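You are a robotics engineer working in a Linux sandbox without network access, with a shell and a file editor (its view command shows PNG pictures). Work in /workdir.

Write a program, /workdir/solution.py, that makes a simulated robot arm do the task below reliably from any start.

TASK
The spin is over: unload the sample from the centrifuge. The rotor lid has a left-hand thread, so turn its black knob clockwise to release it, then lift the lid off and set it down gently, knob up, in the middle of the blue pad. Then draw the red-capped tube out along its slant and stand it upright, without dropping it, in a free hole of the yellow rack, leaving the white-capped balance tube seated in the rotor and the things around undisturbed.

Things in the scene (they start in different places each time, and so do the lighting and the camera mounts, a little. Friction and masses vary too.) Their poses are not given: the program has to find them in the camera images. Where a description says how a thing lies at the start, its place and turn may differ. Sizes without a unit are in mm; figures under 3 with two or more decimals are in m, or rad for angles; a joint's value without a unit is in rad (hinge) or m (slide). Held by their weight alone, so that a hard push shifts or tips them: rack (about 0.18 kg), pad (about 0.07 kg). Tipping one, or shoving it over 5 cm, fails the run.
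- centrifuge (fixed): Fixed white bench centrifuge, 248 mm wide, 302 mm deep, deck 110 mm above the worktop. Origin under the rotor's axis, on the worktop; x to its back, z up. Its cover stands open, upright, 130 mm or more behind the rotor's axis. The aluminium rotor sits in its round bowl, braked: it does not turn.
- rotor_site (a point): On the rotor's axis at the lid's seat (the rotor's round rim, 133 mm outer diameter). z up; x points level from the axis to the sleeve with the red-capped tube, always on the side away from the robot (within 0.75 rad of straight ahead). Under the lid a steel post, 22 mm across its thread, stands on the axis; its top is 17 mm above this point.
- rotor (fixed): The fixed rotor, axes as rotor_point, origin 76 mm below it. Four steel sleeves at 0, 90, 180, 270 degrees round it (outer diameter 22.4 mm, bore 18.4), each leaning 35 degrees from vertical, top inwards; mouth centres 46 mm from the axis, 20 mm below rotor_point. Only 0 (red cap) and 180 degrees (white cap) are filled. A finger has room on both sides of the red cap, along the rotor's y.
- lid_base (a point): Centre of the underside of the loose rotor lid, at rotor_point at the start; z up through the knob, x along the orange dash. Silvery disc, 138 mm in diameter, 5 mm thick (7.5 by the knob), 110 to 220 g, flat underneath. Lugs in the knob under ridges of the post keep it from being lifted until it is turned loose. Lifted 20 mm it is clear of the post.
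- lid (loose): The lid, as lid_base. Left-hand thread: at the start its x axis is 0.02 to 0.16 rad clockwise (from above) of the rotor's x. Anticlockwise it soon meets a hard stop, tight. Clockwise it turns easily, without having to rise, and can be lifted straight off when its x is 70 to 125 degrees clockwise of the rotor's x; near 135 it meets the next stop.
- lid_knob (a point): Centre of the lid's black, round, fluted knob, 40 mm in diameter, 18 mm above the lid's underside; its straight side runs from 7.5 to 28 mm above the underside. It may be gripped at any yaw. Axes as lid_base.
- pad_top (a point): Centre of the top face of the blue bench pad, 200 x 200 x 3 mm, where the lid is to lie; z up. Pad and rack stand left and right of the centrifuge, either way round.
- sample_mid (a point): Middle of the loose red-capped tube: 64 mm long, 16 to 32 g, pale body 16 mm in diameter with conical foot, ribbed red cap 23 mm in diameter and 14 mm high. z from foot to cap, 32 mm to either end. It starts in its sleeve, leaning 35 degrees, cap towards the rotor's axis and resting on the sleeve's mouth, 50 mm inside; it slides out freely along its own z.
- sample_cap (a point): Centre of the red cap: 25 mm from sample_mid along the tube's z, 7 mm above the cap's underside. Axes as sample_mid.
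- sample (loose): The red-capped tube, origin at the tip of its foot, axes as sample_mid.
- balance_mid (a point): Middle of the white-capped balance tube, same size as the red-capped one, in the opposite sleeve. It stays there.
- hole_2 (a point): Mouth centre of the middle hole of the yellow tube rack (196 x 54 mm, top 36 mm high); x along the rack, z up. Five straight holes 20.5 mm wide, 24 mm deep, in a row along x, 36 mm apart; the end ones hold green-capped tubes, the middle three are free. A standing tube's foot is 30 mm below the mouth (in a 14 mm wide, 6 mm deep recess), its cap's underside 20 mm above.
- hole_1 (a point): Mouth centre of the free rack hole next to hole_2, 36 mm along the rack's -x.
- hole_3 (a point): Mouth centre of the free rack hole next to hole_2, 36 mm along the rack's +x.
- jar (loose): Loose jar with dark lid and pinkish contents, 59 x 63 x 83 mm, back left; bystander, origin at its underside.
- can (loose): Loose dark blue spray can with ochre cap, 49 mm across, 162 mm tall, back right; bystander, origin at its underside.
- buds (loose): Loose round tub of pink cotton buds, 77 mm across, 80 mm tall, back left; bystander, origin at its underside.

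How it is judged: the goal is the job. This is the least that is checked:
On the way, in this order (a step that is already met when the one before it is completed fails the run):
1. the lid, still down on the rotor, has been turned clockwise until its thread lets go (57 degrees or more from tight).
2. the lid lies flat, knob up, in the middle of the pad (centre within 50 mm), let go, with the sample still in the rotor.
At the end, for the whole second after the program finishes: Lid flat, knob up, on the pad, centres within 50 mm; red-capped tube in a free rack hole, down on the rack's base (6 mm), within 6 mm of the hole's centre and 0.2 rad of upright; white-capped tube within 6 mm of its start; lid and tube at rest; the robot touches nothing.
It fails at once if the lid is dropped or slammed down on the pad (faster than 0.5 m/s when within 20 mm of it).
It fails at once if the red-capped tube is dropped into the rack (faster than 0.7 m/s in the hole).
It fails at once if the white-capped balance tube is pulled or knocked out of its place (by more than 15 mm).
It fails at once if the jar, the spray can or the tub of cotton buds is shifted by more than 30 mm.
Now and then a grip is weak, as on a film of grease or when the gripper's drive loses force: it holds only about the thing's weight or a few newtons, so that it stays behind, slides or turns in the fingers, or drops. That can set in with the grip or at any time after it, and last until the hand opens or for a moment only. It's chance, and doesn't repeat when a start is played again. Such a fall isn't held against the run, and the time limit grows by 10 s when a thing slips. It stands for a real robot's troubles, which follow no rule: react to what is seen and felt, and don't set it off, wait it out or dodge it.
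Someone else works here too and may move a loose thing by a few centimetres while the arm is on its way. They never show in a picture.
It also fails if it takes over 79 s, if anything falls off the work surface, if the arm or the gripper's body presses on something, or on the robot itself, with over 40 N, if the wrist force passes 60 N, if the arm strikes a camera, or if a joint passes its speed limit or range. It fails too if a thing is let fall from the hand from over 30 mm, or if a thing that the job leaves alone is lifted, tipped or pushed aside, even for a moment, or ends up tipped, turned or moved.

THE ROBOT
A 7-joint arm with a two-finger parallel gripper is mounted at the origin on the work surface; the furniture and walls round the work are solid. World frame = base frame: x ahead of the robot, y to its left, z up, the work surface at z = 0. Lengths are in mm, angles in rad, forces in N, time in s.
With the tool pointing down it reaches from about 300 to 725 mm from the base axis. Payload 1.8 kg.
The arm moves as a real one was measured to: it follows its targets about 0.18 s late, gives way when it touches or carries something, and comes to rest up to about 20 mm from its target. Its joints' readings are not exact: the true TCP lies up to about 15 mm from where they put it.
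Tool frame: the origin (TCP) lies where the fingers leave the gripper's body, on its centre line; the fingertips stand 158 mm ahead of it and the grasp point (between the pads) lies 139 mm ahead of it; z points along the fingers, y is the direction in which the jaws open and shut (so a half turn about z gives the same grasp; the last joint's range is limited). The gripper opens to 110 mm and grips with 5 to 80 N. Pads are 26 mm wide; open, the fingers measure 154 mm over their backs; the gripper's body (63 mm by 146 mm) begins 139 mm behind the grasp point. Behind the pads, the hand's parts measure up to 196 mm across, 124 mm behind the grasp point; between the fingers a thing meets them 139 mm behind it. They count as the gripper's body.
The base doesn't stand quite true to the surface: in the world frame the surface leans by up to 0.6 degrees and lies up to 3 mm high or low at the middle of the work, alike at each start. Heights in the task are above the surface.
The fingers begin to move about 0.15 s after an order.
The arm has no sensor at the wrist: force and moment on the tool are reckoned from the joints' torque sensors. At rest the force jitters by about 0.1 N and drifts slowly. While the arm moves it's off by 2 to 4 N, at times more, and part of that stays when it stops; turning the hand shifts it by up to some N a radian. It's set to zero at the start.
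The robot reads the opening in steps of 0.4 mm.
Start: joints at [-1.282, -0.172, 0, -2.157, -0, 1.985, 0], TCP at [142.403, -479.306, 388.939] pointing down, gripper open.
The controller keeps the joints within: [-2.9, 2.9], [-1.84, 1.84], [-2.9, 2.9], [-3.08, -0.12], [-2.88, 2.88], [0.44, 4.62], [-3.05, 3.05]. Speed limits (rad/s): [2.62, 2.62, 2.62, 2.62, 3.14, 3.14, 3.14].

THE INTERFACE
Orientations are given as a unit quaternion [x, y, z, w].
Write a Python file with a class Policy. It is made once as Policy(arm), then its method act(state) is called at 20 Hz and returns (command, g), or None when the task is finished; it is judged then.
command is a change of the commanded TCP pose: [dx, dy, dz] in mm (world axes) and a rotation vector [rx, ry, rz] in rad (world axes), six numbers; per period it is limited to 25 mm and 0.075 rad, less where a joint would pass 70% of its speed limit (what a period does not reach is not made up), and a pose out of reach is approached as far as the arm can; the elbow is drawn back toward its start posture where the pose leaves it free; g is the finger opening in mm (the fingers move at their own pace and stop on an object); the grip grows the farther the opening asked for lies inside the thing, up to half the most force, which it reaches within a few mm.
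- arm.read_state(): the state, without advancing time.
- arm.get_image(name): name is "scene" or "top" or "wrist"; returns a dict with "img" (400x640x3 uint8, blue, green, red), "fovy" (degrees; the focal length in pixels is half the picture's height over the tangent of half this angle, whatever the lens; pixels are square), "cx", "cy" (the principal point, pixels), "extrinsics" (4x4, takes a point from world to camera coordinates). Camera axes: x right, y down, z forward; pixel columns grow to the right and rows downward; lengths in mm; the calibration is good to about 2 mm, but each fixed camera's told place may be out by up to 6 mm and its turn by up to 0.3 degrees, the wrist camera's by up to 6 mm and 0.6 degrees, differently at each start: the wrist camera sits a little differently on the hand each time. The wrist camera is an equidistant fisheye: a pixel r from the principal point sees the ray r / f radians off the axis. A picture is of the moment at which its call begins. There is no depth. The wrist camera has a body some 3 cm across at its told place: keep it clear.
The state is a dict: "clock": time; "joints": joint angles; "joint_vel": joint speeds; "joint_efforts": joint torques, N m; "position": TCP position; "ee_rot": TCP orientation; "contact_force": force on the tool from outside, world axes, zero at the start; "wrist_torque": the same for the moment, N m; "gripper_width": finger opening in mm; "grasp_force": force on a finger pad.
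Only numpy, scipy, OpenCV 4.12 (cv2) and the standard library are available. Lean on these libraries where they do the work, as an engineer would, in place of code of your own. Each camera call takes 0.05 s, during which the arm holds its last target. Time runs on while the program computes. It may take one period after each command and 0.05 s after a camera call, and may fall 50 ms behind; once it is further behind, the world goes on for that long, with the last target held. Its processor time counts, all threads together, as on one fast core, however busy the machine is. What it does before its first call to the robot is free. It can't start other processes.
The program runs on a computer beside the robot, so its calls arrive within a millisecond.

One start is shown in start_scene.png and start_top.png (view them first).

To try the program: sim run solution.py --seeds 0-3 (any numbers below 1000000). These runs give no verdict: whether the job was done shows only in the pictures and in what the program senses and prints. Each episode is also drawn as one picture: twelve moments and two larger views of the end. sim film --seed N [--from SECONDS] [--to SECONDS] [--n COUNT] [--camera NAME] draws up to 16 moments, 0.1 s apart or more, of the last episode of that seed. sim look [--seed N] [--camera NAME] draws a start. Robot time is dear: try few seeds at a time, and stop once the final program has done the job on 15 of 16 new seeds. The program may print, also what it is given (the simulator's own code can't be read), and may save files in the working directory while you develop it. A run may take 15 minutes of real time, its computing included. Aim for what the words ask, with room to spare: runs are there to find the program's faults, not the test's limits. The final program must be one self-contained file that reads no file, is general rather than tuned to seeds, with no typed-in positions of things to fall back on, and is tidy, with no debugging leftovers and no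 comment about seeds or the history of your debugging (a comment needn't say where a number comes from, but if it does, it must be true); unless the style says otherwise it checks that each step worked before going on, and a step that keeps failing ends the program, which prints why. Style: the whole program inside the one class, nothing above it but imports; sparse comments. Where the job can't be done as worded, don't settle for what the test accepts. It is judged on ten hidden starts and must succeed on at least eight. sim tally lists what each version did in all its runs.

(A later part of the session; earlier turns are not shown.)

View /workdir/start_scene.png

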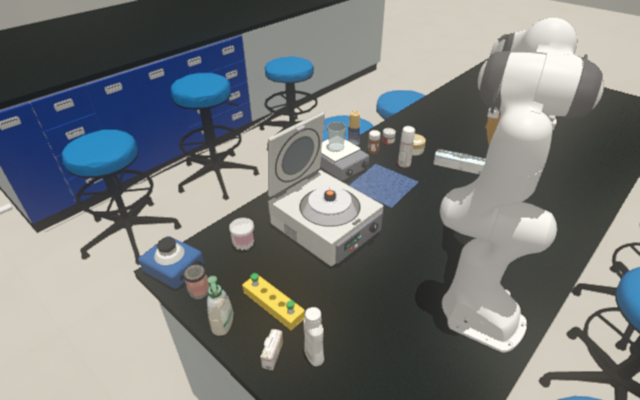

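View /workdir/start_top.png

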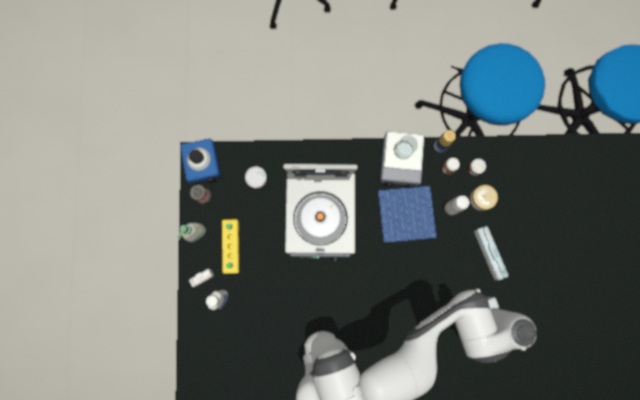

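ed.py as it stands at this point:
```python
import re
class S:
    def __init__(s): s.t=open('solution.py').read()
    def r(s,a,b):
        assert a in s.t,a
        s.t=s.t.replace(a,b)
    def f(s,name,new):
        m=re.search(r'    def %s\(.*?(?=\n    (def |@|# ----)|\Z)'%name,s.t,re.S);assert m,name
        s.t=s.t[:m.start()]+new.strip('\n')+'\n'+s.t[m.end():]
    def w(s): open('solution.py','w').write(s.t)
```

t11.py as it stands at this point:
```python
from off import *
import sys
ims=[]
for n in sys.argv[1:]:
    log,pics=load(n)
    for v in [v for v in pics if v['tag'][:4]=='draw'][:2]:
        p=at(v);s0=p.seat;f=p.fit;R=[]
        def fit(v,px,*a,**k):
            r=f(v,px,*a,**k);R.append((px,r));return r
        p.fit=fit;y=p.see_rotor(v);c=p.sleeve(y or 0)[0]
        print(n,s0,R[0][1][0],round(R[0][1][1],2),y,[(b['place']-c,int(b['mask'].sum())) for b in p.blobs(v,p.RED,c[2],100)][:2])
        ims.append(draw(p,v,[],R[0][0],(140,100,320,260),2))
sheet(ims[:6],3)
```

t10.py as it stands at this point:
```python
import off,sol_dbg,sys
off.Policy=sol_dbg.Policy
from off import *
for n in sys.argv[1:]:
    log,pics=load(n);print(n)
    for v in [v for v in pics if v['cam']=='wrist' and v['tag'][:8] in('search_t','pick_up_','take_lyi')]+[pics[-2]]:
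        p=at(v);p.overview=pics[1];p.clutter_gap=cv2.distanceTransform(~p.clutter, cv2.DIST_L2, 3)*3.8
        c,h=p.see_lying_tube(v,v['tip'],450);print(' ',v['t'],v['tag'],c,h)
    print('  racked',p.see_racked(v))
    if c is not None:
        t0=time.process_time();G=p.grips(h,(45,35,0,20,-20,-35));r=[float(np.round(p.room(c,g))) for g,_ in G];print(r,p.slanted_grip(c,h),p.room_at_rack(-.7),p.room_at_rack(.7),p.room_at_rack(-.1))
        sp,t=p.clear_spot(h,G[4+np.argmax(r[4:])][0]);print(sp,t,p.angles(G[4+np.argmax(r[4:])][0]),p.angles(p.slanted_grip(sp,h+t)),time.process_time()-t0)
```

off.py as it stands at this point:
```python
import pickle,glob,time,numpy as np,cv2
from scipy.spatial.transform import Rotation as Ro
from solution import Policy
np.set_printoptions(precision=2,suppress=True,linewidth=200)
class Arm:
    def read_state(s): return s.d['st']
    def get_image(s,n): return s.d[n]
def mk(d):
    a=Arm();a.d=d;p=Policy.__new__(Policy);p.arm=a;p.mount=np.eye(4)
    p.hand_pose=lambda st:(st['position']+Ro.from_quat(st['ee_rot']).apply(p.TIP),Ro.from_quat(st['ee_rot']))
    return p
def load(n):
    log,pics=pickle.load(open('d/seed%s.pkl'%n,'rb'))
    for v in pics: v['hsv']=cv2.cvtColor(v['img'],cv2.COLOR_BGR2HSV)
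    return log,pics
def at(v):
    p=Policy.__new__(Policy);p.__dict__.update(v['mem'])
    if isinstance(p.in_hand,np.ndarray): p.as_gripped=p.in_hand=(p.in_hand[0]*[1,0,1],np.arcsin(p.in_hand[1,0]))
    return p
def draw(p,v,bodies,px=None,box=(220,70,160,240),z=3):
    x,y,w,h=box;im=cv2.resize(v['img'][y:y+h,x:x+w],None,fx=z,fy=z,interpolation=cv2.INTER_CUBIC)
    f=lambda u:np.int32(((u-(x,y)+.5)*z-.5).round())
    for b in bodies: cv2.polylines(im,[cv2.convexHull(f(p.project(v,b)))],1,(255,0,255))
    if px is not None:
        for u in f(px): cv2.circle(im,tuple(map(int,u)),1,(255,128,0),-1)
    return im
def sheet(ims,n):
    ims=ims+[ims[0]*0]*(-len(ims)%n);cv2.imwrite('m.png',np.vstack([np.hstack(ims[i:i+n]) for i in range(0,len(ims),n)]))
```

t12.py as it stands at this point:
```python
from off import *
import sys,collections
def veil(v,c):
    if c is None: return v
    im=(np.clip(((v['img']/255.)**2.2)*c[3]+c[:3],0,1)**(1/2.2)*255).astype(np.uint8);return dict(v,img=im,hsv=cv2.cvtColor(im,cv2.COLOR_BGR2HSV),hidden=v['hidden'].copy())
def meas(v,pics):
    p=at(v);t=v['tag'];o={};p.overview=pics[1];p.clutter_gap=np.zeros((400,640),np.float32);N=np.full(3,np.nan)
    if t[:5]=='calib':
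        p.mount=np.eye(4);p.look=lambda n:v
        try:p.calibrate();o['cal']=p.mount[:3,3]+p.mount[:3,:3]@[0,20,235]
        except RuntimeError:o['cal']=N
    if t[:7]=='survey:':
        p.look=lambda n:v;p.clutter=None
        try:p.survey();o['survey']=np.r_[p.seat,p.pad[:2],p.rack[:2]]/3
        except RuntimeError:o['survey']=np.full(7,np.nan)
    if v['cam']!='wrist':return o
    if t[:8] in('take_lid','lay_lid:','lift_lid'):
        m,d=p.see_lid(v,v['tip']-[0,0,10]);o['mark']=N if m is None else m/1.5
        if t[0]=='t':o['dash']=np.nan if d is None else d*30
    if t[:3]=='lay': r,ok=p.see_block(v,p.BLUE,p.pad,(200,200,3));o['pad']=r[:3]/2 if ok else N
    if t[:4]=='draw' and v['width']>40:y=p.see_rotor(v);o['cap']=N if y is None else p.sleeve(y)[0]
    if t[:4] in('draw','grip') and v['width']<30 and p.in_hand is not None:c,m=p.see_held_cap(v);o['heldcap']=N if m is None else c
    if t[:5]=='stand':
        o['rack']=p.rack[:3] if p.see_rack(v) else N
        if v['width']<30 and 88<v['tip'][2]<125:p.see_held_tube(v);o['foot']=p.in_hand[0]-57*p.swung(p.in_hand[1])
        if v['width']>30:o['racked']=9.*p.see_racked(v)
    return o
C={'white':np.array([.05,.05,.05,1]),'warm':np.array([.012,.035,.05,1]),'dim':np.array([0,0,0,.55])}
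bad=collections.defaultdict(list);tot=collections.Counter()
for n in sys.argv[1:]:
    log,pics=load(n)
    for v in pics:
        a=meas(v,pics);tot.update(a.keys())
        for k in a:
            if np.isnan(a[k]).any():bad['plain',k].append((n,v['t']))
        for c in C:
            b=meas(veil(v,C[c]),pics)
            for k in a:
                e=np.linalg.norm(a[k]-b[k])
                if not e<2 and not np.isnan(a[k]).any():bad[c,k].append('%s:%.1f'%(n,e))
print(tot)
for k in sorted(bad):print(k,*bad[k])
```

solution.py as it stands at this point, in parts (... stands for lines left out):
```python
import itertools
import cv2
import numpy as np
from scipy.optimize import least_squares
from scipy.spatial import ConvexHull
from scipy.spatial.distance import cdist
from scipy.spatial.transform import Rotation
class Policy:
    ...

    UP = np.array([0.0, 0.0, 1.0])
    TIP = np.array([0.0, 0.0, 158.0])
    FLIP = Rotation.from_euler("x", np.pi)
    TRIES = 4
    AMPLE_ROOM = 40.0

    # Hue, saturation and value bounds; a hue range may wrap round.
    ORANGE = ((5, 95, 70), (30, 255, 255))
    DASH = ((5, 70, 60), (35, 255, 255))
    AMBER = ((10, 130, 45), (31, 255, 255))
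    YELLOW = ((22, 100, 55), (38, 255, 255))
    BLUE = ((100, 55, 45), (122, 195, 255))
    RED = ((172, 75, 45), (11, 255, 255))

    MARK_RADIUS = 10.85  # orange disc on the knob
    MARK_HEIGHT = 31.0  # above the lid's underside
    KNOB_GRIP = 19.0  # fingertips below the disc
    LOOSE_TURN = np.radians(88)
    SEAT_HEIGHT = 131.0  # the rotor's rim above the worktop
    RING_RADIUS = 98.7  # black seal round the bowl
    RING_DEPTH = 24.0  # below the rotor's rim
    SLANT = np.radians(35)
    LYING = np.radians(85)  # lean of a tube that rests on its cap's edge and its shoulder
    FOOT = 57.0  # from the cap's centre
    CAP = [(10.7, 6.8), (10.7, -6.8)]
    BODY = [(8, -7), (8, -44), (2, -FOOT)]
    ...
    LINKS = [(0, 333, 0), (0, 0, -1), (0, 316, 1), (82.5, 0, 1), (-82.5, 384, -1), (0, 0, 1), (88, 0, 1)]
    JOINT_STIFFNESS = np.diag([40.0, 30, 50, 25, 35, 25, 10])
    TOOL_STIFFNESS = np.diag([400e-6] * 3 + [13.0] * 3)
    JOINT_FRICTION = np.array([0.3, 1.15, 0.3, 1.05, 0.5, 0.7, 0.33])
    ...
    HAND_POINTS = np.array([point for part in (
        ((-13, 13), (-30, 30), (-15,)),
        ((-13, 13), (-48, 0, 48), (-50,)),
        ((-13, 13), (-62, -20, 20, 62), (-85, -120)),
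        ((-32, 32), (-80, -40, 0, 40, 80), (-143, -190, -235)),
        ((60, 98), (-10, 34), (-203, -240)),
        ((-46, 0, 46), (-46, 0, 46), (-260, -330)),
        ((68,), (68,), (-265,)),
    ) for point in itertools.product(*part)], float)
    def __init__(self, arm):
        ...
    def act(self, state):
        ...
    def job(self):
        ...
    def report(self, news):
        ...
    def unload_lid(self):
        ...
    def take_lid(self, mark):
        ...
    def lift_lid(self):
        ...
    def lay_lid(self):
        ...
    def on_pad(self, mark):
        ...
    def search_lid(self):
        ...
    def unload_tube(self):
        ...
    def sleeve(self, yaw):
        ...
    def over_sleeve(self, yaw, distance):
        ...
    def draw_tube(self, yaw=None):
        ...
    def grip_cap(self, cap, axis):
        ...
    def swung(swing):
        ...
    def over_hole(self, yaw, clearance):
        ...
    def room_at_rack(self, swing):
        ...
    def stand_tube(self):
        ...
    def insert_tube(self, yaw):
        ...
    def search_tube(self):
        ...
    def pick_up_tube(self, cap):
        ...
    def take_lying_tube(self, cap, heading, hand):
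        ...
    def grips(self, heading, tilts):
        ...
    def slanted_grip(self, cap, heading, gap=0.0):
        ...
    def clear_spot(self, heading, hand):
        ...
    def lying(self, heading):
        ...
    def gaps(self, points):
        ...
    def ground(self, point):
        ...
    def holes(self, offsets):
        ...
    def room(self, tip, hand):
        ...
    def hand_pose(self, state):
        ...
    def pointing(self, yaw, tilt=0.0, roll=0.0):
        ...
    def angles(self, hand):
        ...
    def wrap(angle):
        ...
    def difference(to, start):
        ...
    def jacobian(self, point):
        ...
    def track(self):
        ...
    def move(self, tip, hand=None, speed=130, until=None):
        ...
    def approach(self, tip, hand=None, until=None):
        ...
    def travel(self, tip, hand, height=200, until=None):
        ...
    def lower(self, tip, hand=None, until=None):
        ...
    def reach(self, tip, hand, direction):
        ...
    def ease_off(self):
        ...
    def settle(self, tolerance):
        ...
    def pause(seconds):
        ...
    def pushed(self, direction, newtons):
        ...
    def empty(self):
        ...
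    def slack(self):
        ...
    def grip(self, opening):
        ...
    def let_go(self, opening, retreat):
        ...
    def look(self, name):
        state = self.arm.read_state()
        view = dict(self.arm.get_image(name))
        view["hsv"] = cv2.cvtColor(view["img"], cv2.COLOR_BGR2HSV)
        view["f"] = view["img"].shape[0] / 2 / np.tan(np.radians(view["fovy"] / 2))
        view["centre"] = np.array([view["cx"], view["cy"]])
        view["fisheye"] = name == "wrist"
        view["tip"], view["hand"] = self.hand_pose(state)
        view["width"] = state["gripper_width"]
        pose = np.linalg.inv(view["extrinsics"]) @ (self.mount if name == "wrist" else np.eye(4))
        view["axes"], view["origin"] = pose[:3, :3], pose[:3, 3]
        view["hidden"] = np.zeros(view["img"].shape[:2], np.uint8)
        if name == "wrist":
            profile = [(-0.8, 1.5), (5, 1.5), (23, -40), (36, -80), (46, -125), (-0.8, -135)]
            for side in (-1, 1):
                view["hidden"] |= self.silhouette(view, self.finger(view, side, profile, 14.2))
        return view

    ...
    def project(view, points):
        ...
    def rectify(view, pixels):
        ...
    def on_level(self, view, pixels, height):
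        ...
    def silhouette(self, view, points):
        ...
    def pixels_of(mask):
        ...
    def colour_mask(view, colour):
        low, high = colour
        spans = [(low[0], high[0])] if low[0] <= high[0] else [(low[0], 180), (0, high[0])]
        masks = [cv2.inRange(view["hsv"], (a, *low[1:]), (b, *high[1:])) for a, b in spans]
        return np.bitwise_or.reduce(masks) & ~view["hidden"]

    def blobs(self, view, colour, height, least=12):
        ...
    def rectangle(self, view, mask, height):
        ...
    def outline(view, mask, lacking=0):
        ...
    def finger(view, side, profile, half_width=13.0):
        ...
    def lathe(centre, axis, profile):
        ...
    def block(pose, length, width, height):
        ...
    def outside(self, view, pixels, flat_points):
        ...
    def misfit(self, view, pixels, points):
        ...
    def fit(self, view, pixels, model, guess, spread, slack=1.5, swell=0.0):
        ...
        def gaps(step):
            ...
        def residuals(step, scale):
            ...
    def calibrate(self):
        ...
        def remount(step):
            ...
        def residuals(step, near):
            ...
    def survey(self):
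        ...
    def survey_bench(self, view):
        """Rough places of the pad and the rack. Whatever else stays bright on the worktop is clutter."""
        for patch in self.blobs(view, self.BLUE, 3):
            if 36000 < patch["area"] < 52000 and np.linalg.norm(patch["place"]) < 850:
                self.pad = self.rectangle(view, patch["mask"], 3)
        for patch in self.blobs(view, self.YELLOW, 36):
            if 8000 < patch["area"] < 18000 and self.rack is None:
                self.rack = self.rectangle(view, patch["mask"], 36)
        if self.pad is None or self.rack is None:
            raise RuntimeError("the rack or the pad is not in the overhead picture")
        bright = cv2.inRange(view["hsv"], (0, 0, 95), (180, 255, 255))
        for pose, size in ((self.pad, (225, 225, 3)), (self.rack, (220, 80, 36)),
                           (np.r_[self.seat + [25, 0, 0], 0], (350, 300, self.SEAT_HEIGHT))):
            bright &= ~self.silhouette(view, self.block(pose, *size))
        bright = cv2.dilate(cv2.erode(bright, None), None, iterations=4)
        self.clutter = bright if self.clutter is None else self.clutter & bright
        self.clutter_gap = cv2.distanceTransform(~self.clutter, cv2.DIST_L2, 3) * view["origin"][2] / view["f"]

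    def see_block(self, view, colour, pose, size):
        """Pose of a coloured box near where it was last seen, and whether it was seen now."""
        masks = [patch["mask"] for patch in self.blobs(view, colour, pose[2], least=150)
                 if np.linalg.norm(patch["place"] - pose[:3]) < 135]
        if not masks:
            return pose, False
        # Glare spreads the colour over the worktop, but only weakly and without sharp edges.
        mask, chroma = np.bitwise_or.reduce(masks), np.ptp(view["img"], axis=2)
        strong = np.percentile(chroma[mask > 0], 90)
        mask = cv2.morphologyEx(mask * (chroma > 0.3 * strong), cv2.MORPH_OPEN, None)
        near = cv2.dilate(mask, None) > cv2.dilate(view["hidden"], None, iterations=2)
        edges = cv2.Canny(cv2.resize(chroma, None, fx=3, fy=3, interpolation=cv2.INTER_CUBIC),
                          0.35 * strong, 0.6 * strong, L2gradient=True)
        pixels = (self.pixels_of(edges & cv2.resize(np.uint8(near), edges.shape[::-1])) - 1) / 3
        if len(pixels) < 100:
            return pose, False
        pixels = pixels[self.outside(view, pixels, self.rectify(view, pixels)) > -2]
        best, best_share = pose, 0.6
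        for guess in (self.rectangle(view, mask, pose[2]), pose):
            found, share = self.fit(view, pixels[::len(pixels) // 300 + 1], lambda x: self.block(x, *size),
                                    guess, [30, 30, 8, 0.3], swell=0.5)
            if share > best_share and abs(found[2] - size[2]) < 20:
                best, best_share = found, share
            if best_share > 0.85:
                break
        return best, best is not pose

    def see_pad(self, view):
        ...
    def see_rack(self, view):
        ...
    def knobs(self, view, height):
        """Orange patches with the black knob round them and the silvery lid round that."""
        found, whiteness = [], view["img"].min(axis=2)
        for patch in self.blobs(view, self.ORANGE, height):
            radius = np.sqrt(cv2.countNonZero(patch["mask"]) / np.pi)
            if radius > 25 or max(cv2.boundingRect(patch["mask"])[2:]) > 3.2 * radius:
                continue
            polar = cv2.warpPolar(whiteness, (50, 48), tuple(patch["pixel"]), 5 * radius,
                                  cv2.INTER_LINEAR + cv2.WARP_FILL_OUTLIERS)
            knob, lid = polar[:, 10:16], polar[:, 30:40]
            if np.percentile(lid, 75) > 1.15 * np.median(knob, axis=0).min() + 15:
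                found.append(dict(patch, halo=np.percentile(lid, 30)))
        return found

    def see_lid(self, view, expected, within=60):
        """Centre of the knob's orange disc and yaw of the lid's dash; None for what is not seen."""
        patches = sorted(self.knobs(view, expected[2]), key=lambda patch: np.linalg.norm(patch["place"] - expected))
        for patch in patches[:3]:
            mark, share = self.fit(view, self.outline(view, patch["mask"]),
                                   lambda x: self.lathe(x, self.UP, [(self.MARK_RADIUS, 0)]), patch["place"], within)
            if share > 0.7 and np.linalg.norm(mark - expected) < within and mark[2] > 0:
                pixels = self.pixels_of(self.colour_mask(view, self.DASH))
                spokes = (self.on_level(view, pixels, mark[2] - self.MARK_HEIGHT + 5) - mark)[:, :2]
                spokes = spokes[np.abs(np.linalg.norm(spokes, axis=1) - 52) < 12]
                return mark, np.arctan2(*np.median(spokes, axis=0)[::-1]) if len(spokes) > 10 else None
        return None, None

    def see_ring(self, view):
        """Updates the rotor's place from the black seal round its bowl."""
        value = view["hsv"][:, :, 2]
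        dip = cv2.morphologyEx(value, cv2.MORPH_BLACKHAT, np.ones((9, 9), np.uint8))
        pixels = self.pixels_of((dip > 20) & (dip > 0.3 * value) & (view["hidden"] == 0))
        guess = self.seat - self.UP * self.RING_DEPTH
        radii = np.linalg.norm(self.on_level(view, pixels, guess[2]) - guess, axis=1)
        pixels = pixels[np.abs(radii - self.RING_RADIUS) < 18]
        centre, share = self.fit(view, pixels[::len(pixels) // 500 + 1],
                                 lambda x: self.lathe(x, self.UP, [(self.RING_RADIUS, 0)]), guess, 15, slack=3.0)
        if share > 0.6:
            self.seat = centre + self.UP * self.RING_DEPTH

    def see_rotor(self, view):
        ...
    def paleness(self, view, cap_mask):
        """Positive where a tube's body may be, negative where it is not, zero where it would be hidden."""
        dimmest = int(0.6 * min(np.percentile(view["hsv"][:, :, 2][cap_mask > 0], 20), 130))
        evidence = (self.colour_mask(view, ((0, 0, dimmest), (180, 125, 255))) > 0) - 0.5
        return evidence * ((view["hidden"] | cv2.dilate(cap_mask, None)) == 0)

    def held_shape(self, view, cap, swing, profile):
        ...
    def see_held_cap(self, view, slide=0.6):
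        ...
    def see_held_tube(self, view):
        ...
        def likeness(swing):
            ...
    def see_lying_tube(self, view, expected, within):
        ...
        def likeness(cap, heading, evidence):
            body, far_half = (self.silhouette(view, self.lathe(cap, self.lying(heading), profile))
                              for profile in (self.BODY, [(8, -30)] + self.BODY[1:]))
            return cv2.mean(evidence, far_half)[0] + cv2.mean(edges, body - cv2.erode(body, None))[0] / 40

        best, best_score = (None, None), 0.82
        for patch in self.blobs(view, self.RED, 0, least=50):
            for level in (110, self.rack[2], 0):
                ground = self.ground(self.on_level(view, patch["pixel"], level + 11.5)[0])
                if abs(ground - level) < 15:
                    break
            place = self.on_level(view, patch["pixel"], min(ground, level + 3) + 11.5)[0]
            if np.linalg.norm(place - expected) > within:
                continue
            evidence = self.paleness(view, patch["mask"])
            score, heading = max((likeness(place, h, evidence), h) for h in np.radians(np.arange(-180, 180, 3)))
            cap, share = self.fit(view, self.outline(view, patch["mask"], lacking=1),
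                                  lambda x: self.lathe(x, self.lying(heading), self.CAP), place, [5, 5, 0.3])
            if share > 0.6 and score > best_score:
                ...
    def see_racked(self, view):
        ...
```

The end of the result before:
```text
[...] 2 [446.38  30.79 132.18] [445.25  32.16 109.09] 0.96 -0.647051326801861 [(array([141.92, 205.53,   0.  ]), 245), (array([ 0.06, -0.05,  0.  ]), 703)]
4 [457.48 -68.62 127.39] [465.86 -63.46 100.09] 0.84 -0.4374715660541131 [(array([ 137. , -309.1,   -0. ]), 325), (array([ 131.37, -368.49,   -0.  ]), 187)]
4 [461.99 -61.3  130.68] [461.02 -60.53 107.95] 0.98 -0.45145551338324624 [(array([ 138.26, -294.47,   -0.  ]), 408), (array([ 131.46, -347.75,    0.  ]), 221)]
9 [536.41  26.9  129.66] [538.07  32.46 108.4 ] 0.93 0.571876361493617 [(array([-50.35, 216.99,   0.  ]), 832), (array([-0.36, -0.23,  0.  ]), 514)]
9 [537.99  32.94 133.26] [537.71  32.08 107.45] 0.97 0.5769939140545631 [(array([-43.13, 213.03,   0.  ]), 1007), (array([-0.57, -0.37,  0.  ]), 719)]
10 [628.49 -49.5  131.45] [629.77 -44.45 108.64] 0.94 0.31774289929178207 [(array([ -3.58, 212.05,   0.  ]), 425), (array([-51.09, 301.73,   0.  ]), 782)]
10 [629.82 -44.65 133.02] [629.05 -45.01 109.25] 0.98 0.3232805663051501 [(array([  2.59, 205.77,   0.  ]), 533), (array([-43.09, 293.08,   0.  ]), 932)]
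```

```bash
cd /workdir; python3 - <<'E'
from ed import *
s=S()
a=s.t.index("    # Hue, saturation");b=s.t.index("    MARK_RADIUS")
s.t=s.t[:a]+'''    # Hue, saturation and chroma bounds; a hue range may wrap round.
    ORANGE = ((5, 80, 50), (30, 255, 255))
    DASH = ((5, 65, 45), (35, 255, 255))
    AMBER = ((10, 70, 36), (31, 255, 255))
    YELLOW = ((22, 85, 42), (38, 255, 255))
    BLUE = ((100, 45, 20), (122, 195, 255))
    RED = ((172, 75, 32), (11, 255, 255))

'''+s.t[b:]
s.r("""        view["hsv"] = cv2.cvtColor(view["img"], cv2.COLOR_BGR2HSV)
""","""        hue, saturation, view["value"] = cv2.split(cv2.cvtColor(view["img"], cv2.COLOR_BGR2HSV))
        view["chroma"] = cv2.multiply(saturation, view["value"], scale=1 / 255)
        view["colour"] = cv2.merge([hue, saturation, view["chroma"]])
""")
s.r('cv2.inRange(view["hsv"], (a,','cv2.inRange(view["colour"], (a,')
s.r('cv2.inRange(view["hsv"], (0, 0, 95), (180, 255, 255))','cv2.inRange(view["value"], 95, 255)')
s.r('np.ptp(view["img"], axis=2)','view["chroma"]')
s.r('view["img"].min(axis=2)','view["value"] - view["chroma"]')
s.r("""        value = view["hsv"][:, :, 2]
        dip = cv2.morphologyEx(value, cv2.MORPH_BLACKHAT, np.ones((9, 9), np.uint8))
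        pixels = self.pixels_of((dip > 20) & (dip > 0.3 * value) & (view["hidden"] == 0))
""","""        value = view["value"]
        dip = cv2.morphologyEx(value, cv2.MORPH_BLACKHAT, np.ones((9, 9), np.uint8))
        darkest = value - cv2.erode(value, np.ones((25, 25), np.uint8)) < 22
        pixels = self.pixels_of(darkest & (dip > 20) & (dip > 0.4 * value) & (view["hidden"] == 0))
""")
s.r("""        evidence = (self.colour_mask(view, ((0, 0, dimmest), (180, 125, 255))) > 0) - 0.5
""","""        vivid = np.uint8(view["colour"][:, :, 1] > 115)
        evidence = ((view["value"] > dimmest) > vivid) - 0.5 - 2.0 * cv2.erode(vivid, None, iterations=2)
""")
s.r("int(0.6 * min(np.percentile(view[\"hsv\"][:, :, 2][cap_mask > 0], 20), 130))","0.6 * min(np.percentile(view[\"value\"][cap_mask > 0], 20), 130)")
s.r('view["hsv"][:, :, 2]','view["value"]')
s.r('((view["value"] > dimmest) > vivid)','((view["value"] > dimmest) & (vivid == 0))')
assert '"hsv"' not in s.t
s.w()
E
cat >> off.py <<'E'
def prep(v):
    h,s,v['value']=cv2.split(cv2.cvtColor(v['img'],cv2.COLOR_BGR2HSV));v['chroma']=cv2.multiply(s,v['value'],scale=1/255);v['colour']=cv2.merge([h,s,v['chroma']]);return v
def load(n):
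    log,pics=pickle.load(open('d/seed%s.pkl'%n,'rb'));return log,[prep(v) for v in pics]
E
sed -i "s/return dict(v,img=im,hsv=cv2.cvtColor(im,cv2.COLOR_BGR2HSV),hidden=v\['hidden'\].copy())/return prep(dict(v,img=im,hidden=v['hidden'].copy()))/" t12.py
sed -i "s/if k!='hsv'/if k not in('value','chroma','colour')/" harness.txt
OMP_NUM_THREADS=1 python3 t12.py 106 0 1 2 3 4 5 6 7 8 9 10 11; python3 t11.py 106 0 1 2 4 9 10| cut -c1-70
sed "s/^            if share > 0.6 and score/            print('      score',round(score,2),round(share,2))\n&/" solution.py > sol_dbg.py; python3 t10.py 3 4 5 7 8 1 6 9 11 | grep -v '^\['
```

```text
Counter({'mark': 89, 'dash': 42, 'pad': 40, 'rack': 40, 'cap': 27, 'foot': 18, 'heldcap': 17, 'cal': 13, 'survey': 13, 'racked': 9})
('dim', 'cap') 4:2.0 6:2.7
('warm', 'cal') 5:2.4
('warm', 'cap') 6:3.2 9:4.3
('warm', 'foot') 9:2.7 9:26.5
('warm', 'mark') 0:2.6 0:2.2 1:2.3 1:2.6 1:2.8 3:2.7 3:2.2 4:2.2 4:2.2 4:2.1 7:2.8 7:2.4 7:2.1 7:2.6
('warm', 'rack') 7:2.0 7:2.2 10:2.1
('white', 'cap') 6:3.2 9:4.5
('white', 'foot') 7:6.9 7:2.1 9:28.7 9:25.7
('white', 'mark') 0:3.1 0:2.1 0:2.2 2:2.5 2:2.3 2:2.7 3:3.5 3:2.5 5:2.2 6:2.3 7:3.7 7:2.4 7:2.2 7:2.6 8:2.7 8:2.2 8:2.4
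('white', 'rack') 0:2.7 0:3.3 7:nan 7:8.7 10:2.6 10:2.9 10:3.1 11:2.2
106 [605.25 -19.26 129.79] [608.25 -12.33 109.78] 1.0 -0.3943477362982
106 [608.25 -12.33 133.88] [607.31 -12.09 109.07] 1.0 -0.3885722397458
0 [519.18   0.97 131.45] [520.84   7.2  109.36] 1.0 0.1537028235262476
0 [520.69   7.24 132.5 ] [520.8    7.18 109.06] 1.0 0.1582069686042201
1 [634.17 -33.43 128.75] [636.85 -26.83 109.78] 1.0 -0.002171708017731
1 [636.82 -27.04 134.01] [636.95 -26.7  109.1 ] 1.0 -0.000243429435668
2 [444.31  24.24 132.24] [446.71  30.56 108.71] 1.0 -0.641658638632932
2 [446.38  30.79 132.18] [445.52  31.83 108.83] 1.0 -0.642969663483920
4 [457.48 -68.62 127.39] [462.43 -61.66 106.51] 0.93 -0.45081020122335
4 [461.99 -61.3  130.68] [461.09 -60.67 107.78] 1.0 -0.448640262380894
9 [536.41  26.9  129.66] [538.22  32.28 108.21] 0.96 0.577326499697859
9 [537.99  32.94 133.26] [537.75  32.1  107.41] 1.0 0.5771779593545926
10 [628.49 -49.5  131.45] [629.9  -44.88 109.13] 1.0 0.328862601278157
10 [629.82 -44.65 133.02] [629.67 -44.94 108.67] 1.0 0.326814712830722
3
      score 1.43 1.0
      score 0.99 0.48
  30.95 search_tube:343 [ 464.22 -468.61   11.47] -1.5184364492350666
      score 1.43 1.0
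      score 1.04 0.49
  31.8 search_tube:343 [ 463.4  -469.93    8.09] -1.5184364492350666
      score 1.35 1.0
      score 1.15 0.28
  33.925 pick_up_tube:369 [ 461.78 -468.94    7.2 ] -1.5184364492350666
      score 1.35 1.0
      score 1.2 0.31
  33.925 act:972 [ 461.76 -469.03    7.2 ] -1.5184364492350666
  racked False
4
      score 1.17 0.37
      score 1.06 0.35
      score 1.23 0.74
  45.7 search_tube:341 [411.53 407.92  11.65] -2.4085543677521746
      score 0.98 0.45
      score 0.91 0.77
  47.25 search_tube:341 [391.29 428.22  10.73] -2.199114857512855
      score 1.27 0.24
      score 1.44 1.0
  52.35 pick_up_tube:368 [391.66 427.59   9.75] -2.199114857512855
      score 1.27 0.22
      score 1.45 1.0
  52.35 pick_up_tube:368 [391.61 427.64   9.74] -2.199114857512855
      score 1.28 0.2
      score 1.43 1.0
  52.35 act:921 [391.61 427.74   9.75] -2.199114857512855
  racked False
5
      score 1.32 0.19
      score 1.4 1.0
  30.8 search_tube:343 [ 510.32 -286.73   11.31] 2.0943951023931953
      score 1.16 0.3
      score 1.29 1.0
  31.7 search_tube:343 [ 513.76 -284.02    7.23] 1.9373154697137058
      score 1.28 1.0
  34.45 pick_up_tube:369 [ 516.62 -279.4     7.52] 2.1467549799530254
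      score 1.45 0.7
  40.65 take_lying_tube:396 [ 519.08 -275.63    7.56] 2.1467549799530254
      score 1.31 1.0
  52.75 take_lying_tube:396 [ 349.23 -227.97    7.64] 1.6231562043547265
      score 0.55 0.46
  66.8833 search_tube:343 None None
      score -0.06 0.89
  69.2917 search_tube:343 None None
      score -0.1 0.89
  69.2917 act:972 None None
      score -0.1 0.89
  racked True
7
      score 0.5 0.4
      score 0.55 0.06
  39.15 act:972 None None
      score 0.5 0.38
  racked True
8
      score 1.14 0.52
      score 1.02 0.19
      score 0.35 0.76
      score 1.12 0.59
  32.75 search_tube:343 None None
      score 0.98 0.22
      score 0.34 0.75
      score 1.13 0.58
  32.75 act:972 None None
      score 0.33 0.76
  racked True
1
      score 0.82 0.09
      score 1.14 0.52
  27.5 search_tube:333 None None
      score 0.99 0.36
      score 0.89 0.3
      score 0.95 0.37
      score 0.48 0.22
      score 0.79 0.27
  42.5 act:896 None None
      score 0.48 0.22
  racked True
6
      score 0.64 0.7
  38.85 act:896 None None
      score 0.64 0.7
  racked True
9
      score 0.85 0.19
      score 0.96 0.07
      score 0.59 0.56
  38.2 act:896 None None
      score 0.6 0.56
  racked True
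11
      score 1.06 0.14
      score 0.69 0.33
      score 0.94 0.15
  38.2 act:896 None None
      score 0.68 0.32
  racked True
```

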